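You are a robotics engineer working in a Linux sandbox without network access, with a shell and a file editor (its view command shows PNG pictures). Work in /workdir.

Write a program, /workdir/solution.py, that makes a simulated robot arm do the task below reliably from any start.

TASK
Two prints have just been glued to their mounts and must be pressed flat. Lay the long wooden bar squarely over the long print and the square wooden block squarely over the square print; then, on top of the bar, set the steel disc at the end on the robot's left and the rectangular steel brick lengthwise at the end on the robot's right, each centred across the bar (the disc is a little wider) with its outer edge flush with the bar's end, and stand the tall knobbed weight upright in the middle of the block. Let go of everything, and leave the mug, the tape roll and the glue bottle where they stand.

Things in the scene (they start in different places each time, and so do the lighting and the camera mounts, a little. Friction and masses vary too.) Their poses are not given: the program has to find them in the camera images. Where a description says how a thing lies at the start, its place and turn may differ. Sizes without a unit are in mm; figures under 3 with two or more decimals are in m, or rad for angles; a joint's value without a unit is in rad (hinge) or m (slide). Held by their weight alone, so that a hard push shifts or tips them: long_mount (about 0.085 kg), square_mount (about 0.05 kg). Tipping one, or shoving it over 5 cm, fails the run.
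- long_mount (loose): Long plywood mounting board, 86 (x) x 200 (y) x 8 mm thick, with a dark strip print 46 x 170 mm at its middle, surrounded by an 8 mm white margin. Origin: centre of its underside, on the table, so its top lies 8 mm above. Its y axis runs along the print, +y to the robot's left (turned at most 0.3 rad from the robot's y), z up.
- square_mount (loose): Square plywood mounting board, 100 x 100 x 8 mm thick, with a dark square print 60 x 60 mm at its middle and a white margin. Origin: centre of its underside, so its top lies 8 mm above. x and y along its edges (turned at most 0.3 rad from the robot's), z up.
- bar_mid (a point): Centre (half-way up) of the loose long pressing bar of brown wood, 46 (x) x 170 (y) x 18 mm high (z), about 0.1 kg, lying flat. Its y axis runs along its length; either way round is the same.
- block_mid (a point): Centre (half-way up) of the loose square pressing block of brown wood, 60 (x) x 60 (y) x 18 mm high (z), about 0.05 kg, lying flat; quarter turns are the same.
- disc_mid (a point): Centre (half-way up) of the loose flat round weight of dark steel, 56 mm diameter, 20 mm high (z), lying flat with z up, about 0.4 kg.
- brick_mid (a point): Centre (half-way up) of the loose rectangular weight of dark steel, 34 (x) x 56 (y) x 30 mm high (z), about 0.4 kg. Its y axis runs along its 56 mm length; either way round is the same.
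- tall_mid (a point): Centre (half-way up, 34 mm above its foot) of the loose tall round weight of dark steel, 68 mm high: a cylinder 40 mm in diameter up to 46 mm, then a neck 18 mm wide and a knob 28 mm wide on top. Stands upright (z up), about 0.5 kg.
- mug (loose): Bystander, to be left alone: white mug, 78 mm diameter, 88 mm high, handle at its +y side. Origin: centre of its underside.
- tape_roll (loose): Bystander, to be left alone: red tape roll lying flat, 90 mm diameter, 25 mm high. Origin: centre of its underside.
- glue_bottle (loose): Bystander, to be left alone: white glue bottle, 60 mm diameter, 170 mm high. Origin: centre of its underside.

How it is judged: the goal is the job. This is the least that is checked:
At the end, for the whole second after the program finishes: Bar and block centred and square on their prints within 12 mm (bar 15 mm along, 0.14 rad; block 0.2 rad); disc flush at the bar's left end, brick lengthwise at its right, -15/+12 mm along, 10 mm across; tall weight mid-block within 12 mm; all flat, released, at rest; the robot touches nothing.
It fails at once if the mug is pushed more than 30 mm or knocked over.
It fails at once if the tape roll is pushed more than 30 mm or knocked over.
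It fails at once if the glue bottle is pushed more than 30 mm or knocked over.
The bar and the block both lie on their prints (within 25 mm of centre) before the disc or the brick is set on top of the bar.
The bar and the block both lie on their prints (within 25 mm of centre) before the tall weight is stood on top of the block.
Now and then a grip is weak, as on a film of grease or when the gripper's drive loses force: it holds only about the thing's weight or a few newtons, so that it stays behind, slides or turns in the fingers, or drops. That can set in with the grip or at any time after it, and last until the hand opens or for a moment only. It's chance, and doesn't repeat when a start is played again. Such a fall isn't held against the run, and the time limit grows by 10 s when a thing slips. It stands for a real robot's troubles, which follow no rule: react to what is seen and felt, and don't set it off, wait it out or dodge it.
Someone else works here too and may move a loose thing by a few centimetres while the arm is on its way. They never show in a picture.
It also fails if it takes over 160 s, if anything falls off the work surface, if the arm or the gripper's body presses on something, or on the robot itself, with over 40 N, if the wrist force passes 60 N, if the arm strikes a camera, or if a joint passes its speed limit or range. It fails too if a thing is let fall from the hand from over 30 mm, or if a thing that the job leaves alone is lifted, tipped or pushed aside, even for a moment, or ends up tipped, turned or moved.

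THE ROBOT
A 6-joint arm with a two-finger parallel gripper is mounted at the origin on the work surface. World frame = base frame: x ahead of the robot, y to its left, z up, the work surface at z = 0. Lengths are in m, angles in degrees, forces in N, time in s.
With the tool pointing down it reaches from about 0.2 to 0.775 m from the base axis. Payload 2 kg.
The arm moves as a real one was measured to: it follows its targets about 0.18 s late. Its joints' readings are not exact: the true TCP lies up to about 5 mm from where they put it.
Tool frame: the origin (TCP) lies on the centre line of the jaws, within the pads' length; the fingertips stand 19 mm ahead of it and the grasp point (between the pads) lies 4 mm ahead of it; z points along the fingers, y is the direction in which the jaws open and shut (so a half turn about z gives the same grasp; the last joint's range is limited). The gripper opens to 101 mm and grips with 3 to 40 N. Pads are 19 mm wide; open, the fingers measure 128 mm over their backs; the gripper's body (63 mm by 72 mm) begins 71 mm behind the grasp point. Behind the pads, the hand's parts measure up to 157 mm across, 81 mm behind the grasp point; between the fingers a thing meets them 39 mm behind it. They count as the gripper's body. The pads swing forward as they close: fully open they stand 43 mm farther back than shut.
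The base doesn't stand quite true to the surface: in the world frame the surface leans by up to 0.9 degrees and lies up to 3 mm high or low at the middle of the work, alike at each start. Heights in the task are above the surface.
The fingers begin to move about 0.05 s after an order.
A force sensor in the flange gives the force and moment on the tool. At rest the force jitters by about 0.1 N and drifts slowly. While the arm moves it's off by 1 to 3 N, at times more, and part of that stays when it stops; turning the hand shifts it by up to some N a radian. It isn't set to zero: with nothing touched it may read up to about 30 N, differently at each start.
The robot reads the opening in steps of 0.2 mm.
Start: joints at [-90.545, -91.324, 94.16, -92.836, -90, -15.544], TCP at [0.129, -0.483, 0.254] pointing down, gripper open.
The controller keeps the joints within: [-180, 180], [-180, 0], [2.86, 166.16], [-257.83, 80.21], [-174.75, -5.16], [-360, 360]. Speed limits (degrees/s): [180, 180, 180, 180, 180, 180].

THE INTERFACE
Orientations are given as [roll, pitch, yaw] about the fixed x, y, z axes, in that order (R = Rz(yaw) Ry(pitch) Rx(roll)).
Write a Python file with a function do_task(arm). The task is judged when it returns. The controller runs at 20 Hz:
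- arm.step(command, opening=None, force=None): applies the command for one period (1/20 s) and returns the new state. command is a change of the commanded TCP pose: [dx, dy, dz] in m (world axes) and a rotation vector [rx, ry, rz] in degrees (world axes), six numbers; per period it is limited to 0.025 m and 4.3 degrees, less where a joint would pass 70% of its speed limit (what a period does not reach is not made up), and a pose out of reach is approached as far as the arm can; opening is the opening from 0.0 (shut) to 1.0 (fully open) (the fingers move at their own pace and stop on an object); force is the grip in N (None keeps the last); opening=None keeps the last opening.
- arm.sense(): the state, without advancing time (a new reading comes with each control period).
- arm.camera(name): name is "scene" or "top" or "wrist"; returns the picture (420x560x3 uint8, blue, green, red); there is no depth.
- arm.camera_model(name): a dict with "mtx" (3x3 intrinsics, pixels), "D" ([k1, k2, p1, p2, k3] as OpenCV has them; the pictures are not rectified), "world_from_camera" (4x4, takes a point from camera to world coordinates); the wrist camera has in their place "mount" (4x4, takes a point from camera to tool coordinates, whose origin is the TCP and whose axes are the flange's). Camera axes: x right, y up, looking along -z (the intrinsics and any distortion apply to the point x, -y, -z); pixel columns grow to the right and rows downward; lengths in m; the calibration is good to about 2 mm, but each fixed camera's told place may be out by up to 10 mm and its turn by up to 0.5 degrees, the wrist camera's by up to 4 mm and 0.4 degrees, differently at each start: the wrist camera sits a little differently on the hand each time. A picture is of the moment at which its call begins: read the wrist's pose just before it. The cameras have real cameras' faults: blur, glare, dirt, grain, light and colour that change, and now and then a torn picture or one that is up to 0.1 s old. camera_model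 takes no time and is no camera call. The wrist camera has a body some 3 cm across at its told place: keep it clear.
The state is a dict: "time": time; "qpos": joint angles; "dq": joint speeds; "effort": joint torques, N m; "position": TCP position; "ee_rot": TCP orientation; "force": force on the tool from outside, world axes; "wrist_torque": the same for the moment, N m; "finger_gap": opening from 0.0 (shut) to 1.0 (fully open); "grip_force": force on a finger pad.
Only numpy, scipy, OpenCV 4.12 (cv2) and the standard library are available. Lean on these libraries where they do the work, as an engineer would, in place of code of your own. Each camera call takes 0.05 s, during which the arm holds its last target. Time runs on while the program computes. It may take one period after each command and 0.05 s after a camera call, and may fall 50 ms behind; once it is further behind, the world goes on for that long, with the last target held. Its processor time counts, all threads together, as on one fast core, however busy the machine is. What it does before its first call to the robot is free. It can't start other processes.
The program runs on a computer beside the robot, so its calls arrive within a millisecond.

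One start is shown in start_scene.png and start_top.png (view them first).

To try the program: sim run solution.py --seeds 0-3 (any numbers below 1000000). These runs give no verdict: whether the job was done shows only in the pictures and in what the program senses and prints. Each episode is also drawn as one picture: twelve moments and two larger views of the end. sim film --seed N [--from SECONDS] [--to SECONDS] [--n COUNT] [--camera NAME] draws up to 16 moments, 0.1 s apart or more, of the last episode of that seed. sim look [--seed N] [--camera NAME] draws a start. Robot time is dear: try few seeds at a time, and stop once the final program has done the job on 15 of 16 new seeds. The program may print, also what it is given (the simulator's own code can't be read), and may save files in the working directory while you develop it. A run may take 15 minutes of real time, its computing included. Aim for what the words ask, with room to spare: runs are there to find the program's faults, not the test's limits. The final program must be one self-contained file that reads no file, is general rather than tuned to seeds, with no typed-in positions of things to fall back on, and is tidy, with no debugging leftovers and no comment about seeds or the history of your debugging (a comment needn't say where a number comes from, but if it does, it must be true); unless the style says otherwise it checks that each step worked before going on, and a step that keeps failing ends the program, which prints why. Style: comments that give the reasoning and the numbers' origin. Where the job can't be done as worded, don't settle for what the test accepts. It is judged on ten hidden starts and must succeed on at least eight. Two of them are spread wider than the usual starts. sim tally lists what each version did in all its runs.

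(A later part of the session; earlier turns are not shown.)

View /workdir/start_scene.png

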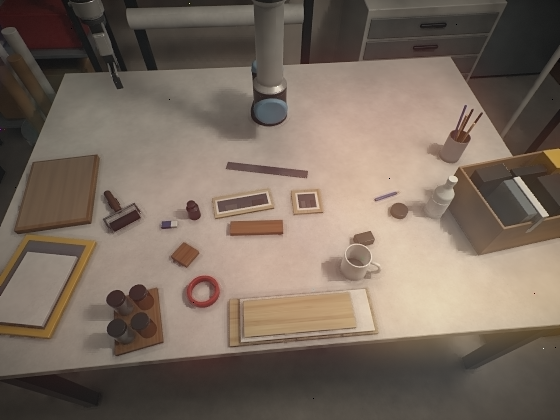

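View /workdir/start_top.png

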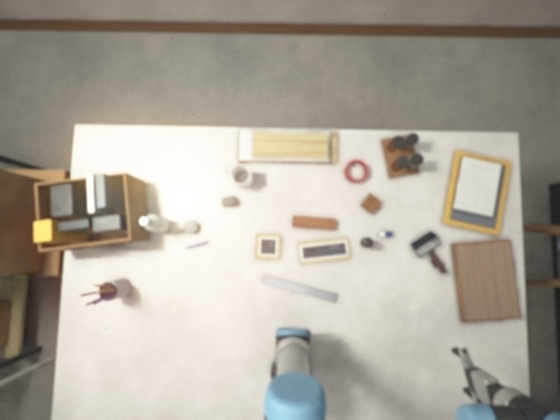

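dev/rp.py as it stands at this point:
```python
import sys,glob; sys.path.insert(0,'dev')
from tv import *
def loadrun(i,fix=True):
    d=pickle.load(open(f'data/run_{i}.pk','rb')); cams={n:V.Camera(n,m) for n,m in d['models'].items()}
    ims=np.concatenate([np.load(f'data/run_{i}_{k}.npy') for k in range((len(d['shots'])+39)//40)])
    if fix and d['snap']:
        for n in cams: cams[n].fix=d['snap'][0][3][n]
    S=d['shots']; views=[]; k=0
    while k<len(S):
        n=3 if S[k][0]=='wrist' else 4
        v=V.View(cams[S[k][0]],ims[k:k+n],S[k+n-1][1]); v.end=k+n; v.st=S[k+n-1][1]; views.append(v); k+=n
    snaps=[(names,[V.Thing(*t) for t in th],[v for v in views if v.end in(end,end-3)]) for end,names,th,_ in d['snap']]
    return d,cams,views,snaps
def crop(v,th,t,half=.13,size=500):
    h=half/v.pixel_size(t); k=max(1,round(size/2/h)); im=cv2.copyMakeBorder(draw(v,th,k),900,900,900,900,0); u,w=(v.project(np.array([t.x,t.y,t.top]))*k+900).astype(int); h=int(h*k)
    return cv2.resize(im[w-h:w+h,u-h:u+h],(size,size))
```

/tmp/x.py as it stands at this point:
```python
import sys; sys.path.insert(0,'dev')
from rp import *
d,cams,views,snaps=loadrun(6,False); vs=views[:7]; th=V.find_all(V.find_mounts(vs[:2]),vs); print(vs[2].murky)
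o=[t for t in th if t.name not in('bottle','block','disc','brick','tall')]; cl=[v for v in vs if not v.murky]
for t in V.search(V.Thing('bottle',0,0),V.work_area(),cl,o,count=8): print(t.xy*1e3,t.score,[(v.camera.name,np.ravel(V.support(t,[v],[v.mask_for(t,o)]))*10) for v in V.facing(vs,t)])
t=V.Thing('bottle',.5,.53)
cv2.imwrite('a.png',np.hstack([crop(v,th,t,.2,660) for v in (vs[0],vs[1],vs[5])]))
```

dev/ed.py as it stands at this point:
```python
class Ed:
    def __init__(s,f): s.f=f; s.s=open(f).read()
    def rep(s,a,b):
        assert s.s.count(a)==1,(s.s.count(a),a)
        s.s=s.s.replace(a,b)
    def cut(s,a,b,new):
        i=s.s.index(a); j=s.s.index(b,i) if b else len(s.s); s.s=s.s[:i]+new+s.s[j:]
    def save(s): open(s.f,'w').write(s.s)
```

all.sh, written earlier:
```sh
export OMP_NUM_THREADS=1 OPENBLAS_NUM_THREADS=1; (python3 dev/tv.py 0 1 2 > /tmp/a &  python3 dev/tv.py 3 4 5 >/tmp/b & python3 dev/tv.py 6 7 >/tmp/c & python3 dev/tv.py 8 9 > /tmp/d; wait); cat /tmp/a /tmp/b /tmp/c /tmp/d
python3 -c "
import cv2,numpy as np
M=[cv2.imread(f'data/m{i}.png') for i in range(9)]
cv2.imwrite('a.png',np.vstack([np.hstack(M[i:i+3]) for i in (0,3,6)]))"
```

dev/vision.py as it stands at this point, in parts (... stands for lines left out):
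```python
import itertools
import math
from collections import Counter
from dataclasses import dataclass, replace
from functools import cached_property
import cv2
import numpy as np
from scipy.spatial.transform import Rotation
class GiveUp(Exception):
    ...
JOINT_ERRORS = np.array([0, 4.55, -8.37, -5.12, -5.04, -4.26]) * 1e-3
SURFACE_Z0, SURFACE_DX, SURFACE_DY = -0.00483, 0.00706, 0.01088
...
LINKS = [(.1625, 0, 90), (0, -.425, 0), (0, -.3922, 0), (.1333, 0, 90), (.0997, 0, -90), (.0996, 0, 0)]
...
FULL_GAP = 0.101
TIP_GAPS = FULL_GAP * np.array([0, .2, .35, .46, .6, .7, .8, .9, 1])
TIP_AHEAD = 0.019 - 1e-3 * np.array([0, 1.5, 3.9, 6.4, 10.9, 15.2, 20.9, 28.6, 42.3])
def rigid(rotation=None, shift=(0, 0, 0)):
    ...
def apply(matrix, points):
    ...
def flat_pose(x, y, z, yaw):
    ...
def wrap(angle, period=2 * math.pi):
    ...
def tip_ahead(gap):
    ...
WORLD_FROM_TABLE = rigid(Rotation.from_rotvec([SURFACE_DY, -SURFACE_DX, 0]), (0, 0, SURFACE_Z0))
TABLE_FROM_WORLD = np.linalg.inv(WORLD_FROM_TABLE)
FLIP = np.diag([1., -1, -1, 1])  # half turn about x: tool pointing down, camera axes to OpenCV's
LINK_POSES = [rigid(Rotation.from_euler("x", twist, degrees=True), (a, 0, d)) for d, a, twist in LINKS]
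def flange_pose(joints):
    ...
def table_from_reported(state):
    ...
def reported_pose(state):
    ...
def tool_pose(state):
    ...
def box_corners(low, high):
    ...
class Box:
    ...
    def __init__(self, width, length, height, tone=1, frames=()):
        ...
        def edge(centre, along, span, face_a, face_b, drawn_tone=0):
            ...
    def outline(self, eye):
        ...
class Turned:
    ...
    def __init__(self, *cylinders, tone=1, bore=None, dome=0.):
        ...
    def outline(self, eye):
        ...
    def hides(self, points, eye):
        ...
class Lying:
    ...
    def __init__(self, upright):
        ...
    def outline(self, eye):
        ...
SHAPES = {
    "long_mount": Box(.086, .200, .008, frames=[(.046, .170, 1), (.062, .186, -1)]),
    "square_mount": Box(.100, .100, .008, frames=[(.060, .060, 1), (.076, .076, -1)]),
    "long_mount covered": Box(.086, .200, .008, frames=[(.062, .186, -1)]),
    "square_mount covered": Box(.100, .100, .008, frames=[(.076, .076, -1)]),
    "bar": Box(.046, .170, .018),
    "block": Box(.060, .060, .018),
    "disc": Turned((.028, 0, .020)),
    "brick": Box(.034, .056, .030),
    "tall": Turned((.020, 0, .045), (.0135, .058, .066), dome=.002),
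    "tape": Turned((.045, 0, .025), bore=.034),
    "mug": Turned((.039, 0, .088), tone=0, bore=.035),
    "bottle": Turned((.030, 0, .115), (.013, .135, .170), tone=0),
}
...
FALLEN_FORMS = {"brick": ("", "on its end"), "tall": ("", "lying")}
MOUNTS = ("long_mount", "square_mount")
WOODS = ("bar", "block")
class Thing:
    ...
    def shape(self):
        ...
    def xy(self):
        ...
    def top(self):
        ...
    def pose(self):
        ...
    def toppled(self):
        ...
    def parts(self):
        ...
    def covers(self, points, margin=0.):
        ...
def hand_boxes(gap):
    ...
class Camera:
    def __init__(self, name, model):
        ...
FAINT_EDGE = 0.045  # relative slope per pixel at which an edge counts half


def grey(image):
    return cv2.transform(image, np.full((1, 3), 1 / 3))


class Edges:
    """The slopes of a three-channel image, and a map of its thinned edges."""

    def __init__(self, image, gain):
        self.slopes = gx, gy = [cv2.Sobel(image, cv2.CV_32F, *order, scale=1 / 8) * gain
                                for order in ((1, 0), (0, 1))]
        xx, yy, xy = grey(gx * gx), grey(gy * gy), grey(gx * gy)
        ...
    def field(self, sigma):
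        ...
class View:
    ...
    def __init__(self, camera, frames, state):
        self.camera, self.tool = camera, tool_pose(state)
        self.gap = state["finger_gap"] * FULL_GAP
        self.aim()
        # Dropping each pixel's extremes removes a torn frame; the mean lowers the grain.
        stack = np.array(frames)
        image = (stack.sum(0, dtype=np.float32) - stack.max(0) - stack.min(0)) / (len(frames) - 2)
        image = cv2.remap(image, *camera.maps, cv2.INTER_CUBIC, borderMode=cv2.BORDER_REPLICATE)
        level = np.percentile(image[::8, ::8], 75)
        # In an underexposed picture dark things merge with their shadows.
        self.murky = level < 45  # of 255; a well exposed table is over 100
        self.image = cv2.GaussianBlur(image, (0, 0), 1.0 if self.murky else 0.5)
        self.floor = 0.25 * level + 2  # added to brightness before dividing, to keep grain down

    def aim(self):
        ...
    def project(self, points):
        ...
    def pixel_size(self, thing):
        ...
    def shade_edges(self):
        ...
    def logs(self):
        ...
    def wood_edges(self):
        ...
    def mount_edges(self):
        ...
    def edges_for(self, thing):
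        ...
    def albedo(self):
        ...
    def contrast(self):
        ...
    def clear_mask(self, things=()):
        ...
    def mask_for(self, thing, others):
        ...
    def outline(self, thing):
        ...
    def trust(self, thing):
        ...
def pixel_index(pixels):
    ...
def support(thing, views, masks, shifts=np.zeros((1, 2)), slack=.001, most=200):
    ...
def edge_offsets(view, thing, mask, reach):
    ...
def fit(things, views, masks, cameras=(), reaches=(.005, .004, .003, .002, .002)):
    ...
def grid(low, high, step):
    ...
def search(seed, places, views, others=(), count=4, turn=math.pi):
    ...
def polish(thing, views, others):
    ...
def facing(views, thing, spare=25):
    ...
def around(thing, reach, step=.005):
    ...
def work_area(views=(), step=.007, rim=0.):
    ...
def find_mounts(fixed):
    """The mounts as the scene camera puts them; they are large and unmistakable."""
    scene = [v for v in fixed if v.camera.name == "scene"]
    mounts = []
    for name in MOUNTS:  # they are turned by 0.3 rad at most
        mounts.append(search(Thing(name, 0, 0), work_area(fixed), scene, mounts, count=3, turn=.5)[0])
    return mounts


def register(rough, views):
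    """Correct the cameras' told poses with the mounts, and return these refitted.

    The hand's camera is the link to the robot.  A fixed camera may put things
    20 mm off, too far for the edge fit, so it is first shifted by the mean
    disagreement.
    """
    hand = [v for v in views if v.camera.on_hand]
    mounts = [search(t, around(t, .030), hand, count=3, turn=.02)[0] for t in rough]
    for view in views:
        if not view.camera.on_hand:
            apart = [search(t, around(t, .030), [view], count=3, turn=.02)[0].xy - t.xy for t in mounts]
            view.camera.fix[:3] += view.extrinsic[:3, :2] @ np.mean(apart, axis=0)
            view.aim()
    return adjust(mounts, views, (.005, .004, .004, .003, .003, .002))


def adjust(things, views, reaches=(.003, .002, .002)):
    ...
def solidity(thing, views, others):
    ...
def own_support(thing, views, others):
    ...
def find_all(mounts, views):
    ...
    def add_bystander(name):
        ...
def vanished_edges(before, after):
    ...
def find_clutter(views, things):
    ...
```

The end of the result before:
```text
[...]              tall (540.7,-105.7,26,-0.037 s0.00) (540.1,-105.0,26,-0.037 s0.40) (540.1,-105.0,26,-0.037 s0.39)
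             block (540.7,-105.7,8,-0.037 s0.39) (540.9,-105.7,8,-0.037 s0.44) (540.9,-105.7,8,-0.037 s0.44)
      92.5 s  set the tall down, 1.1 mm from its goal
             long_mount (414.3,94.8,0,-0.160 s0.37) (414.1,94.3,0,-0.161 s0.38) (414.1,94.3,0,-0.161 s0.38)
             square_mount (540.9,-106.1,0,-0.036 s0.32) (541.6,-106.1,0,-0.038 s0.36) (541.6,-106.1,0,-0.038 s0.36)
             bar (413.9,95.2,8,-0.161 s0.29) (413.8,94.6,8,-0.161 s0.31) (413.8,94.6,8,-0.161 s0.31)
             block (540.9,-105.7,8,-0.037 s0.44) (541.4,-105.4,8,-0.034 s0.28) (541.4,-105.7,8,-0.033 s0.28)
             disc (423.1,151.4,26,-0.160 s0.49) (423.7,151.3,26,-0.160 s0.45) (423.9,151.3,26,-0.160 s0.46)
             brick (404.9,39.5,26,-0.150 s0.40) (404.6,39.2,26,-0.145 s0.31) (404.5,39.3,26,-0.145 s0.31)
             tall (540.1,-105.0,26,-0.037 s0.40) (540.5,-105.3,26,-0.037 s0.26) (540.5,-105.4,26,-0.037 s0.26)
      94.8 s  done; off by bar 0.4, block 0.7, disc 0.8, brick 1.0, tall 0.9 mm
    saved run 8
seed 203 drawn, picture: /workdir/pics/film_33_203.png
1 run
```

```bash
cd /workdir; cat > /tmp/x.py <<'E'
import sys; sys.path.insert(0,'dev')
from rp import *
d,cams,views,snaps=loadrun(8)
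cv2.imwrite('a.png',np.vstack([np.hstack([cv2.resize(views[k].image.clip(0,255).astype('uint8'),None,fx=1.7,fy=1.7) for k in (0,1)]),np.hstack([cv2.resize(v.image.clip(0,255).astype('uint8'),None,fx=1.7,fy=1.7) for v in snaps[-1][2]])]))
E
python3 /tmp/x.py
```

View /workdir/a.png

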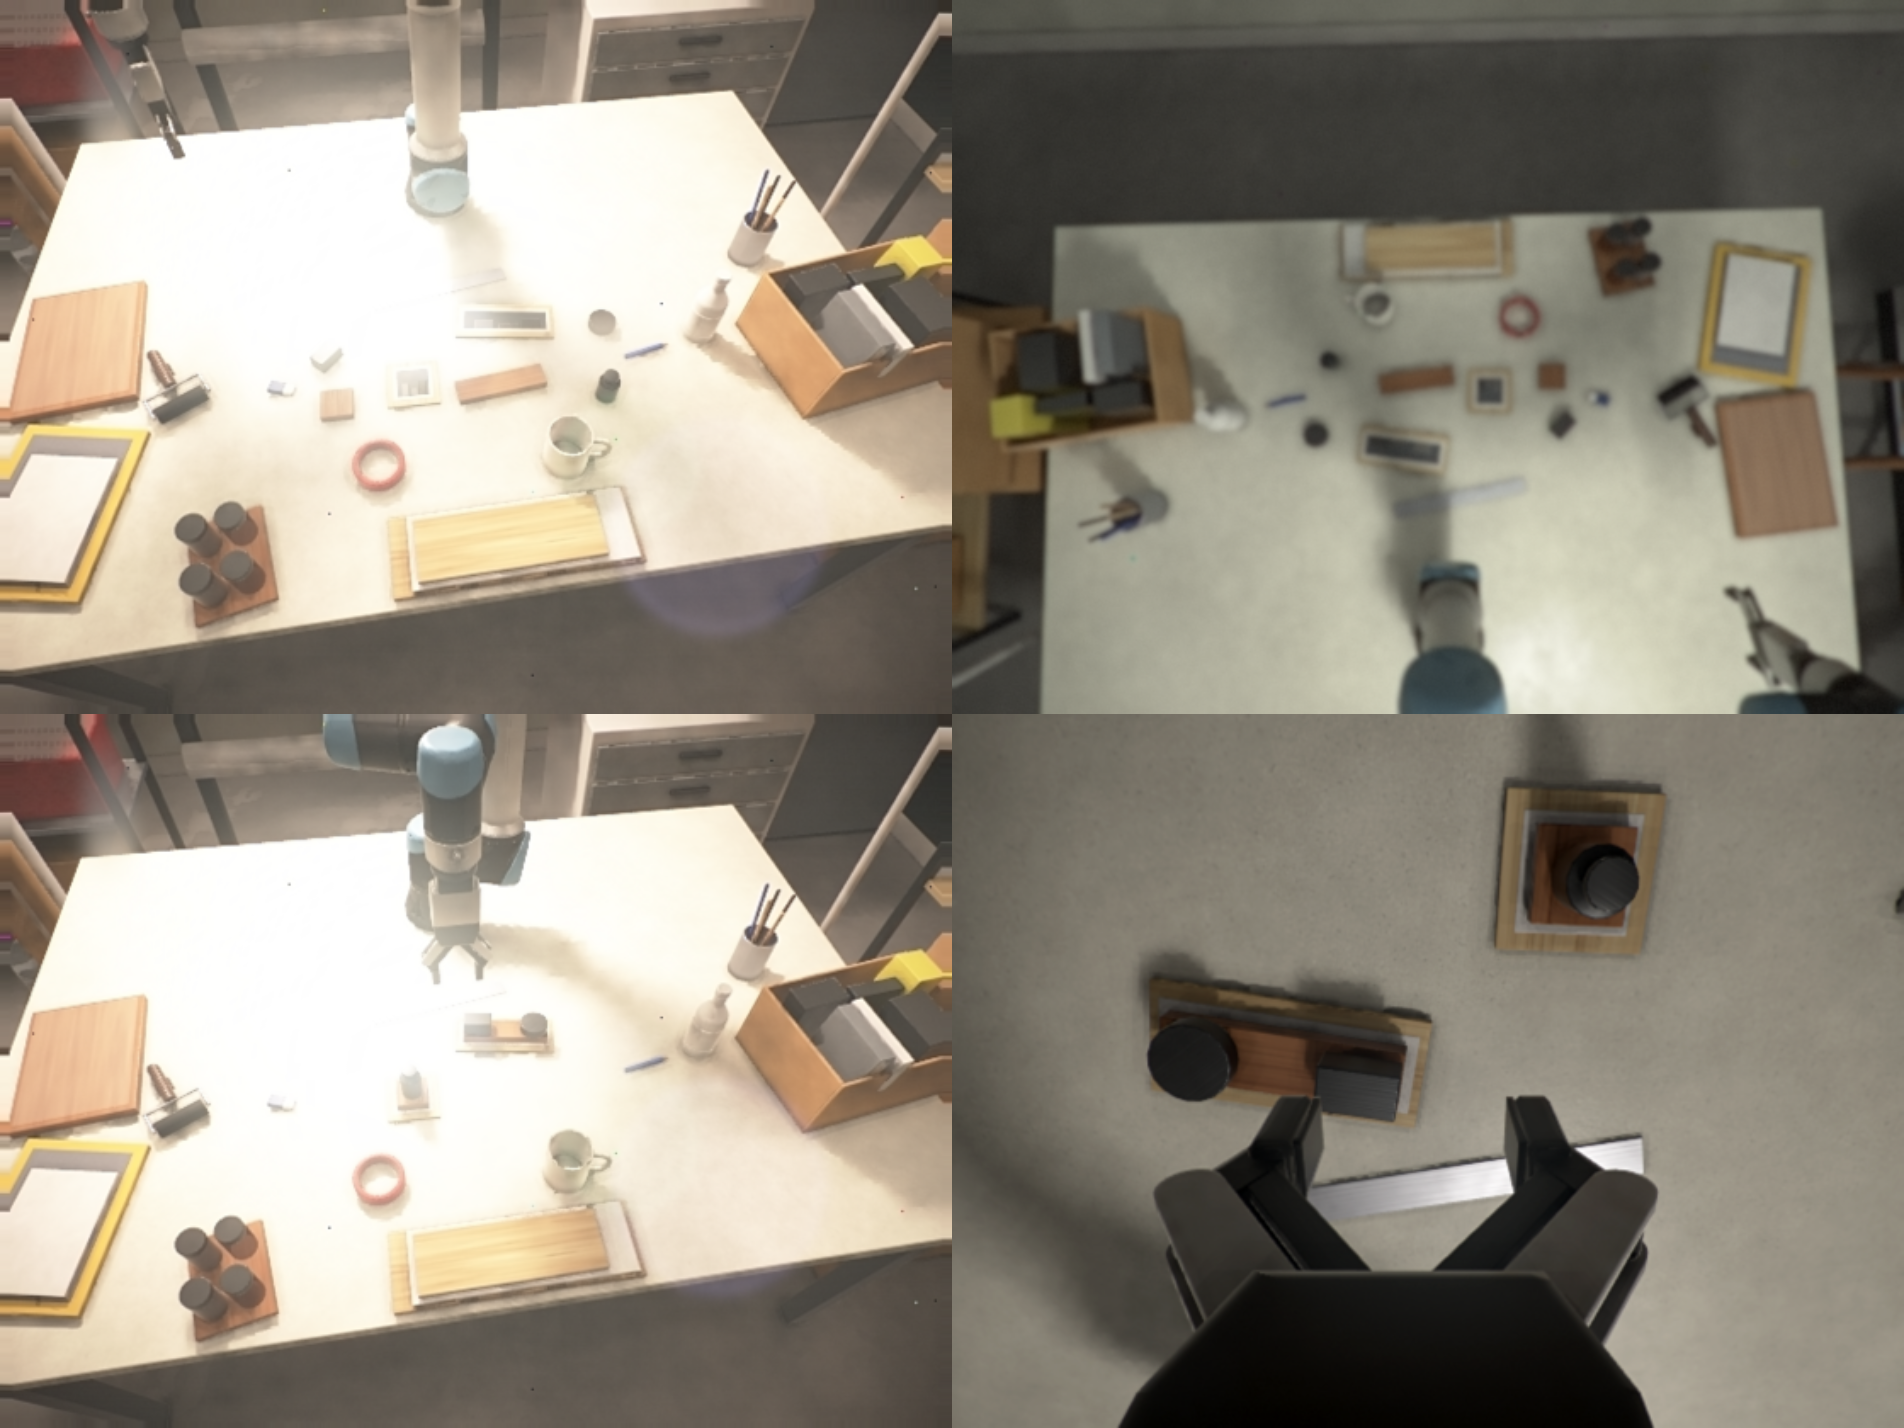

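```bash
cd /workdir; mkdir -p data/looks; for s in $(seq 300 379); do for c in scene wrist; do f=$(sim look --seed $s --camera $c | sed 's/picture: //'); mv $f data/looks/${c}_$s.png; done; done
python3 - <<'E'
import cv2,numpy as np
R=[]
for s in range(300,380):
    a=cv2.imread(f'data/looks/scene_{s}.png'); w=cv2.imread(f'data/looks/wrist_{s}.png'); c=a[150:310,110:450]
    R.append((s,(c.min(2)>245).mean(),np.percentile(c.mean(2),2)/np.median(c),np.median(c),np.percentile(w,75)))
R=np.array(R); print('murky',(R[:,4]<45).mean(),'scene levels',np.percentile(R[:,3],[0,5,50,95,100]), 'wrist',np.sort(R[:,4]).astype(int))
o=list(np.argsort(-R[:,1])[:5])+list(np.argsort(-R[:,2])[:5])+list(np.argsort(R[:,3])[:2]); print(R[o].round(2).tolist())
ims=[cv2.putText(cv2.imread(f'data/looks/scene_{int(R[i,0])}.png'),f'{int(R[i,0])} w{int(R[i,4])}',(10,400),0,1,(0,0,255),2) for i in o]
cv2.imwrite('a.png',np.vstack([np.hstack(ims[i:i+4]) for i in (0,4,8)]))
E
```

View /workdir/a.png

```text
murky 0.225 scene levels [152.   160.95 181.   241.   250.  ] wrist [ 12  12  12  12  16  19  21  21  23  23  24  27  31  32  33  34  34  44
  45  45  46  46  48  52  54  56  59  75  75  82  84  84  84  85  86  87
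  88  89  90  90  92 100 102 104 112 113 119 122 124 124 125 126 130 132
 132 133 133 133 134 136 137 137 137 138 139 139 142 143 144 146 148 149
 151 156 157 158 179 183 188 189]
[[314.0, 0.45, 0.52, 250.0, 188.0], [373.0, 0.31, 0.53, 244.0, 87.0], [317.0, 0.29, 0.47, 241.0, 52.0], [334.0, 0.26, 0.48, 245.0, 137.0], [364.0, 0.15, 0.4, 241.0, 34.0], [373.0, 0.31, 0.53, 244.0, 87.0], [336.0, 0.0, 0.53, 195.0, 89.0], [314.0, 0.45, 0.52, 250.0, 188.0], [316.0, 0.0, 0.51, 166.0, 125.0], [326.0, 0.0, 0.5, 173.0, 132.0], [312.0, 0.0, 0.39, 152.0, 34.0], [324.0, 0.0, 0.41, 154.0, 27.0]]
```

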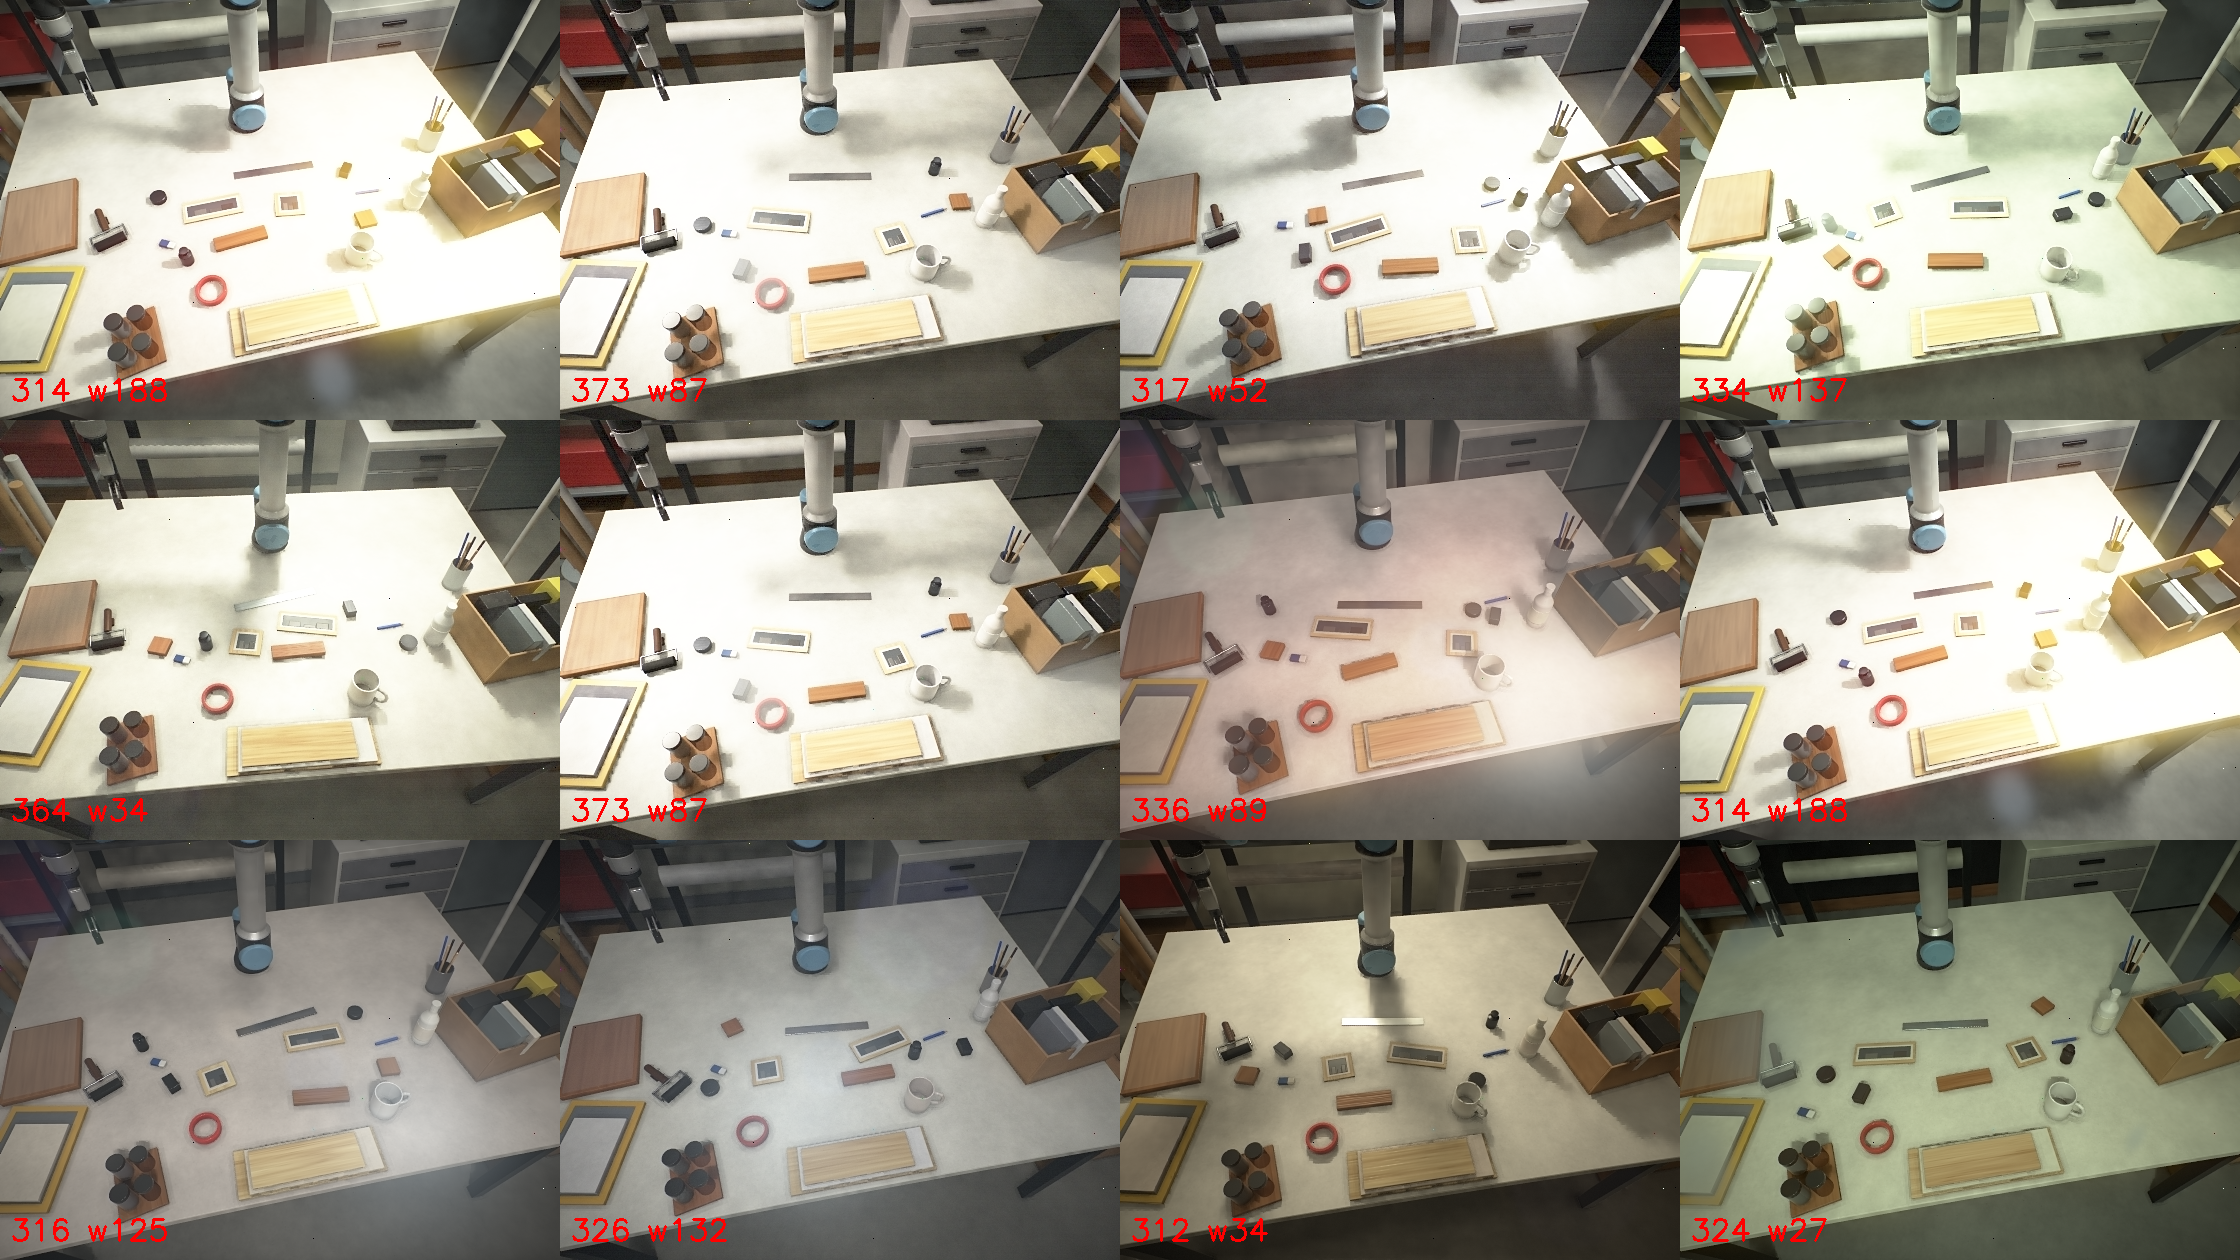

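```bash
cd /workdir; cat > /tmp/x.py <<'E'
import sys; sys.path.insert(0,'dev')
from rp import *
d,cams,views,snaps=loadrun(8)
for k in (0,6,-1):
    names,th,vs=snaps[k]; print([(t.name,round(float(V.support(t,vs[:1],[vs[0].mask_for(t,th)])[0][0]),2)) for t in th])
d,cams,views,snaps=loadrun(8,False); m=V.find_mounts(views[:2]); print([(t.xy*1e3,t.score) for t in m]); th,db=V.find_all(m,views[:7]); print([(t.name,t.xy*1e3,round(float(t.score),2)) for t in th+db])
E
python3 /tmp/x.py; cp /tmp/all /tmp/all0
python3 - <<'E'
import sys; sys.path.insert(0,'dev')
from ed import Ed
e=Ed('dev/vision.py')
e.rep('''        level = np.percentile(image[::8, ::8], 75)
''','''        image -= glare(image)[..., None]
        level = np.percentile(image[::8, ::8], 75)
''')
e.rep('''class Edges:''','''def glare(image):
    """The veil of light on a picture: where the table is near white, most of the darkest level nearby."""
    darkest = cv2.resize(cv2.erode(np.minimum.reduce(cv2.split(image)), np.ones((4, 4))), None, fx=.25, fy=.25,
                         interpolation=cv2.INTER_NEAREST)
    table = cv2.blur(cv2.dilate(darkest, np.ones((9, 9))), (9, 9))
    veil = np.minimum(cv2.blur(cv2.erode(darkest, np.ones((13, 13))), (7, 7)), .8 * table)
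    return cv2.resize(.8 * veil * np.clip((table - 190) / 50, 0, 1), (560, 420))


class Edges:''')
e.cut('''    mounts = [search(t, around(t, .030), hand''','''    return adjust(mounts, views, (.005''','''    mounts = []
    for guess in rough:
        mount = search(guess, around(guess, .030), hand, count=3, turn=.06)[0]
        if mount.score < .4:  # a true one scores about 0.7 here: glare has misled the scene camera
            mount = search(replace(guess, yaw=0), work_area(), hand, mounts, count=3, turn=.5)[0]
        mounts.append(mount)
    for view in views:
        if not view.camera.on_hand:
            seen = [search(t, around(t, .030), [view], count=3, turn=.02)[0] for t in mounts]
            apart = np.average([a.xy - b.xy for a, b in zip(seen, mounts)], axis=0,
                               weights=[max(t.score, .01) ** 2 for t in seen])
            view.camera.fix[:3] += view.extrinsic[:3, :2] @ apart
            view.aim()
''')
e.rep("of 255; a well exposed table is over 100","of 255; a well exposed table is at 100 or more")
e.save()
E
python3 /tmp/x.py; bash dev/all.sh > /tmp/all; paste <(grep -vE "==|doubles" /tmp/all0 | cut -c1-64) <(grep -vE "==|doubles" /tmp/all | cut -c14-64) | awk '{if($2!=$8||$3!=$9||$5!=$11)print}' | head -50
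```

```text
[('long_mount', 0.12), ('square_mount', 0.07), ('bar', 0.19), ('tape', 0.35), ('mug', 0.38), ('block', 0.13), ('disc', 0.53), ('brick', 0.24), ('tall', 0.46), ('bottle', 0.16)]
[('long_mount', 0.19), ('square_mount', 0.05), ('tape', 0.4), ('mug', 0.32), ('block', 0.11), ('disc', 0.5), ('brick', 0.0), ('tall', 0.45), ('bottle', 0.13), ('bar', 0.15)]
[('long_mount', 0.21), ('square_mount', 0.1), ('tape', 0.36), ('mug', 0.37), ('block', 0.1), ('disc', 0.38), ('brick', 0.23), ('tall', 0.16), ('bottle', 0.19), ('bar', 0.15)]
[(array([424.2,  87.3]), np.float64(0.26420757301887854)), (array([ 550.8, -112. ]), np.float64(0.16492991635292215))]
[('long_mount', array([414. ,  94.8]), 0.51), ('square_mount', array([ 541.4, -106. ]), 0.51), ('bar', array([570.2,  60. ]), 0.55), ('tape', array([ 708.3, -178.6]), 0.51), ('mug', array([739.2, 145.4]), 0.37), ('block', array([ 571.3, -248.7]), 0.45), ('disc', array([451., 291.]), 0.62), ('brick', array([ 459.1, -266.5]), 0.54), ('tall', array([617.4, 254.3]), 0.55), ('bottle', array([498.1, 479.1]), 0.2), ('mug', array([291.9, 673.5]), 0.36), ('bottle', array([308.9, 660.9]), 0.17)]
[('long_mount', 0.21), ('square_mount', 0.14), ('bar', 0.45), ('tape', 0.44), ('mug', 0.48), ('block', 0.36), ('disc', 0.63), ('brick', 0.37), ('tall', 0.5), ('bottle', 0.17)]
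[('long_mount', 0.33), ('square_mount', 0.12), ('tape', 0.49), ('mug', 0.42), ('block', 0.31), ('disc', 0.6), ('brick', 0.0), ('tall', 0.51), ('bottle', 0.14), ('bar', 0.36)]
[('long_mount', 0.31), ('square_mount', 0.18), ('tape', 0.45), ('mug', 0.43), ('block', 0.3), ('disc', 0.44), ('brick', 0.34), ('tall', 0.26), ('bottle', 0.24), ('bar', 0.32)]
[(array([424.1,  87.9]), np.float64(0.4077724332743418)), (array([ 550.8, -111.5]), np.float64(0.2953907336859255))]
[('long_mount', array([414. ,  94.8]), 0.56), ('square_mount', array([ 541.4, -106. ]), 0.55), ('bar', array([570.2,  60. ]), 0.62), ('tape', array([ 708.3, -178.7]), 0.54), ('mug', array([739.4, 145.3]), 0.41), ('block', array([ 571.3, -248.8]), 0.54), ('disc', array([451., 291.]), 0.64), ('brick', array([ 459.1, -266.5]), 0.58), ('tall', array([617.5, 254.4]), 0.56), ('bottle', array([498.1, 479.1]), 0.2), ('mug', array([291.9, 673.5]), 0.38), ('bottle', array([316. , 653.4]), 0.16)]
long_mount   0.457 +0.167 -0.24 s=0.61/0.00 alt=0.00 riv=0.00 s0	0.457 +0.167 -0.24 s=0.62/0.00 alt=0.00 riv=0.00 s0
square_mount 0.431 -0.068 -0.27 s=0.58/0.00 alt=0.00 riv=0.00 s0	0.431 -0.068 -0.27 s=0.58/0.00 alt=0.00 riv=0.00 s0
bar          0.684 +0.050 -0.03 s=0.58/0.00 alt=0.00 riv=0.00 s0	0.684 +0.050 -0.03 s=0.59/0.00 alt=0.00 riv=0.00 s0
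tape         0.779 -0.258 +0.00 s=0.57/0.00 alt=0.00 riv=0.00 s0	0.779 -0.258 +0.00 s=0.57/0.00 alt=0.00 riv=0.00 s0
mug          0.700 +0.258 +0.00 s=0.52/0.00 alt=0.00 riv=0.00 s0	0.700 +0.258 +0.00 s=0.52/0.00 alt=0.00 riv=0.00 s0
block        0.650 -0.306 +0.66 s=0.74/0.97 alt=0.00 riv=0.54 s0	0.650 -0.306 +0.66 s=0.74/0.97 alt=0.00 riv=0.54 s0
disc         0.356 +0.430 +0.00 s=0.61/0.89 alt=0.40 riv=0.65 s0	0.356 +0.430 +0.00 s=0.61/0.89 alt=0.40 riv=0.65 s0
brick        0.526 +0.441 +0.92 s=0.47/0.57 alt=0.43 riv=0.32 s0	0.526 +0.441 +0.92 s=0.47/0.58 alt=0.43 riv=0.33 s0
tall         0.413 -0.397 +0.00 s=0.55/0.81 alt=0.28 riv=0.53 s0	0.413 -0.397 +0.00 s=0.55/0.81 alt=0.28 riv=0.53 s0
bottle       0.565 +0.513 +0.00 s=0.43/0.00 alt=0.00 riv=0.00 s0	0.565 +0.513 +0.00 s=0.43/0.00 alt=0.00 riv=0.00 s0
long_mount   0.530 +0.091 -0.25 s=0.66/0.00 alt=0.00 riv=0.00 s0	0.530 +0.091 -0.25 s=0.66/0.00 alt=0.00 riv=0.00 s0
square_mount 0.451 -0.169 -0.20 s=0.53/0.00 alt=0.00 riv=0.00 s0	0.451 -0.169 -0.20 s=0.55/0.00 alt=0.00 riv=0.00 s0
bar          0.656 -0.055 -0.03 s=0.56/0.00 alt=0.00 riv=0.00 s0	0.656 -0.055 -0.03 s=0.57/0.00 alt=0.00 riv=0.00 s0
tape         0.747 -0.249 +0.00 s=0.57/0.00 alt=0.00 riv=0.00 s0	0.747 -0.249 +0.00 s=0.57/0.00 alt=0.00 riv=0.00 s0
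mug          0.718 +0.206 +0.00 s=0.50/0.00 alt=0.00 riv=0.00 s0	0.718 +0.206 +0.00 s=0.50/0.00 alt=0.00 riv=0.00 s0
block        0.486 -0.446 +0.66 s=0.71/0.94 alt=0.26 riv=0.58 s0	0.486 -0.446 +0.66 s=0.72/0.95 alt=0.27 riv=0.59 s0
disc         0.462 -0.310 +0.00 s=0.71/0.99 alt=0.38 riv=0.32 s0	0.462 -0.310 +0.00 s=0.72/0.99 alt=0.37 riv=0.50 s0
brick        0.503 +0.330 +1.36 s=0.65/0.89 alt=0.45 riv=0.43 s0	0.503 +0.330 +1.36 s=0.66/0.90 alt=0.45 riv=0.43 s0
tall         0.467 +0.446 +0.00 s=0.48/0.75 alt=0.29 riv=0.54 s0	0.467 +0.446 +0.00 s=0.49/0.75 alt=0.29 riv=0.53 s0
bottle       0.544 +0.494 +0.00 s=0.27/0.00 alt=0.00 riv=0.00 s0	0.544 +0.494 +0.00 s=0.27/0.00 alt=0.00 riv=0.00 s0
long_mount   0.549 -0.190 -0.13 s=0.62/0.00 alt=0.00 riv=0.00 s0	0.549 -0.190 -0.13 s=0.62/0.00 alt=0.00 riv=0.00 s0
square_mount 0.441 +0.135 -0.28 s=0.59/0.00 alt=0.00 riv=0.00 s0	0.441 +0.135 -0.28 s=0.59/0.00 alt=0.00 riv=0.00 s0
bar          0.678 -0.042 -0.03 s=0.45/0.00 alt=0.00 riv=0.00 s0	0.678 -0.042 -0.03 s=0.45/0.00 alt=0.00 riv=0.00 s0
tape         0.719 -0.232 +0.00 s=0.53/0.00 alt=0.00 riv=0.00 s0	0.719 -0.232 +0.00 s=0.53/0.00 alt=0.00 riv=0.00 s0
mug          0.748 +0.226 +0.00 s=0.44/0.00 alt=0.00 riv=0.00 s0	0.748 +0.226 +0.00 s=0.45/0.00 alt=0.00 riv=0.00 s0
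block        0.608 -0.364 -0.16 s=0.40/0.71 alt=0.30 riv=0.49 s0	0.608 -0.364 -0.16 s=0.40/0.71 alt=0.32 riv=0.00 s0
disc         0.333 +0.340 +0.00 s=0.61/0.91 alt=0.44 riv=0.67 s0	0.333 +0.340 +0.00 s=0.60/0.91 alt=0.44 riv=0.71 s0
brick        0.400 -0.372 -1.50 s=0.56/0.85 alt=0.00 riv=0.56 s0	0.400 -0.372 -1.50 s=0.56/0.85 alt=0.37 riv=0.56 s0
tall         0.653 +0.280 +0.00 s=0.41/0.74 alt=0.39 riv=0.66 s0	0.653 +0.280 +0.00 s=0.40/0.74 alt=0.39 riv=0.66 s0
bottle       0.478 +0.471 +0.00 s=0.37/0.00 alt=0.00 riv=0.43 s0	0.478 +0.471 +0.00 s=0.38/0.00 alt=0.00 riv=0.43 s0
long_mount   0.391 -0.203 +0.27 s=0.44/0.00 alt=0.00 riv=0.00 s0	0.391 -0.203 +0.27 s=0.44/0.00 alt=0.00 riv=0.00 s0
square_mount 0.421 +0.050 -0.06 s=0.57/0.00 alt=0.00 riv=0.00 s0	0.421 +0.050 -0.05 s=0.58/0.00 alt=0.00 riv=0.00 s0
bar          0.565 -0.061 -0.07 s=0.44/0.00 alt=0.00 riv=0.00 s0	0.565 -0.061 -0.07 s=0.45/0.00 alt=0.00 riv=0.00 s0
tape         0.759 -0.249 +0.00 s=0.56/0.00 alt=0.00 riv=0.00 s0	0.759 -0.249 +0.00 s=0.56/0.00 alt=0.00 riv=0.00 s0
mug          0.736 +0.239 +0.00 s=0.48/0.00 alt=0.00 riv=0.00 s0	0.736 +0.239 +0.00 s=0.49/0.00 alt=0.00 riv=0.00 s0
block        0.530 +0.393 -0.52 s=0.42/0.70 alt=0.00 riv=0.62 s0	0.530 +0.393 -0.51 s=0.46/0.75 alt=0.00 riv=0.61 s0
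disc         0.516 +0.286 +0.00 s=0.50/0.72 alt=0.40 riv=0.00 s0	0.517 +0.286 +0.00 s=0.52/0.74 alt=0.40 riv=0.33 s0
brick        0.511 -0.313 -1.07 s=0.51/0.81 alt=0.51 riv=0.52 s0	0.511 -0.313 -1.07 s=0.51/0.81 alt=0.48 riv=0.52 s0
tall         0.433 -0.356 +0.00 s=0.47/0.70 alt=0.32 riv=0.66 s0	0.433 -0.356 +0.00 s=0.47/0.71 alt=0.32 riv=0.65 s0
bottle       0.525 +0.511 +0.00 s=0.35/0.00 alt=0.00 riv=0.00 s0	0.525 +0.510 +0.00 s=0.36/0.00 alt=0.00 riv=0.00 s0
long_mount   0.506 -0.241 +0.05 s=0.61/0.00 alt=0.00 riv=0.00 s0	0.506 -0.241 +0.05 s=0.61/0.00 alt=0.00 riv=0.00 s0
square_mount 0.404 +0.143 -0.20 s=0.64/0.00 alt=0.00 riv=0.00 s0	0.404 +0.143 -0.21 s=0.64/0.00 alt=0.00 riv=0.00 s0
bar          0.628 -0.007 -0.03 s=0.60/0.00 alt=0.00 riv=0.00 s0	0.628 -0.007 -0.03 s=0.60/0.00 alt=0.00 riv=0.00 s0
tape         0.765 -0.277 +0.00 s=0.56/0.00 alt=0.00 riv=0.00 s0	0.765 -0.277 +0.00 s=0.56/0.00 alt=0.00 riv=0.00 s0
mug          0.700 +0.201 +0.00 s=0.57/0.00 alt=0.00 riv=0.00 s0	0.700 +0.201 +0.00 s=0.58/0.00 alt=0.00 riv=0.00 s0
block        0.341 +0.371 -0.31 s=0.54/0.79 alt=0.00 riv=0.49 s0	0.341 +0.371 -0.30 s=0.54/0.78 alt=0.00 riv=0.51 s0
disc         0.410 -0.390 +0.00 s=0.72/1.00 alt=0.00 riv=0.54 s0	0.410 -0.390 +0.00 s=0.72/1.00 alt=0.00 riv=0.54 s0
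brick        0.498 -0.413 -0.67 s=0.81/1.08 alt=0.00 riv=0.56 s0	0.498 -0.414 -0.67 s=0.81/1.08 alt=0.00 riv=0.56 s0
tall         0.570 +0.424 +0.00 s=0.50/0.71 alt=0.00 riv=0.55 s0	0.570 +0.424 +0.00 s=0.49/0.71 alt=0.00 riv=0.54 s0
bottle       0.531 +0.509 +0.00 s=0.38/0.00 alt=0.00 riv=0.00 s0	0.531 +0.509 +0.00 s=0.39/0.00 alt=0.00 riv=0.00 s0
```

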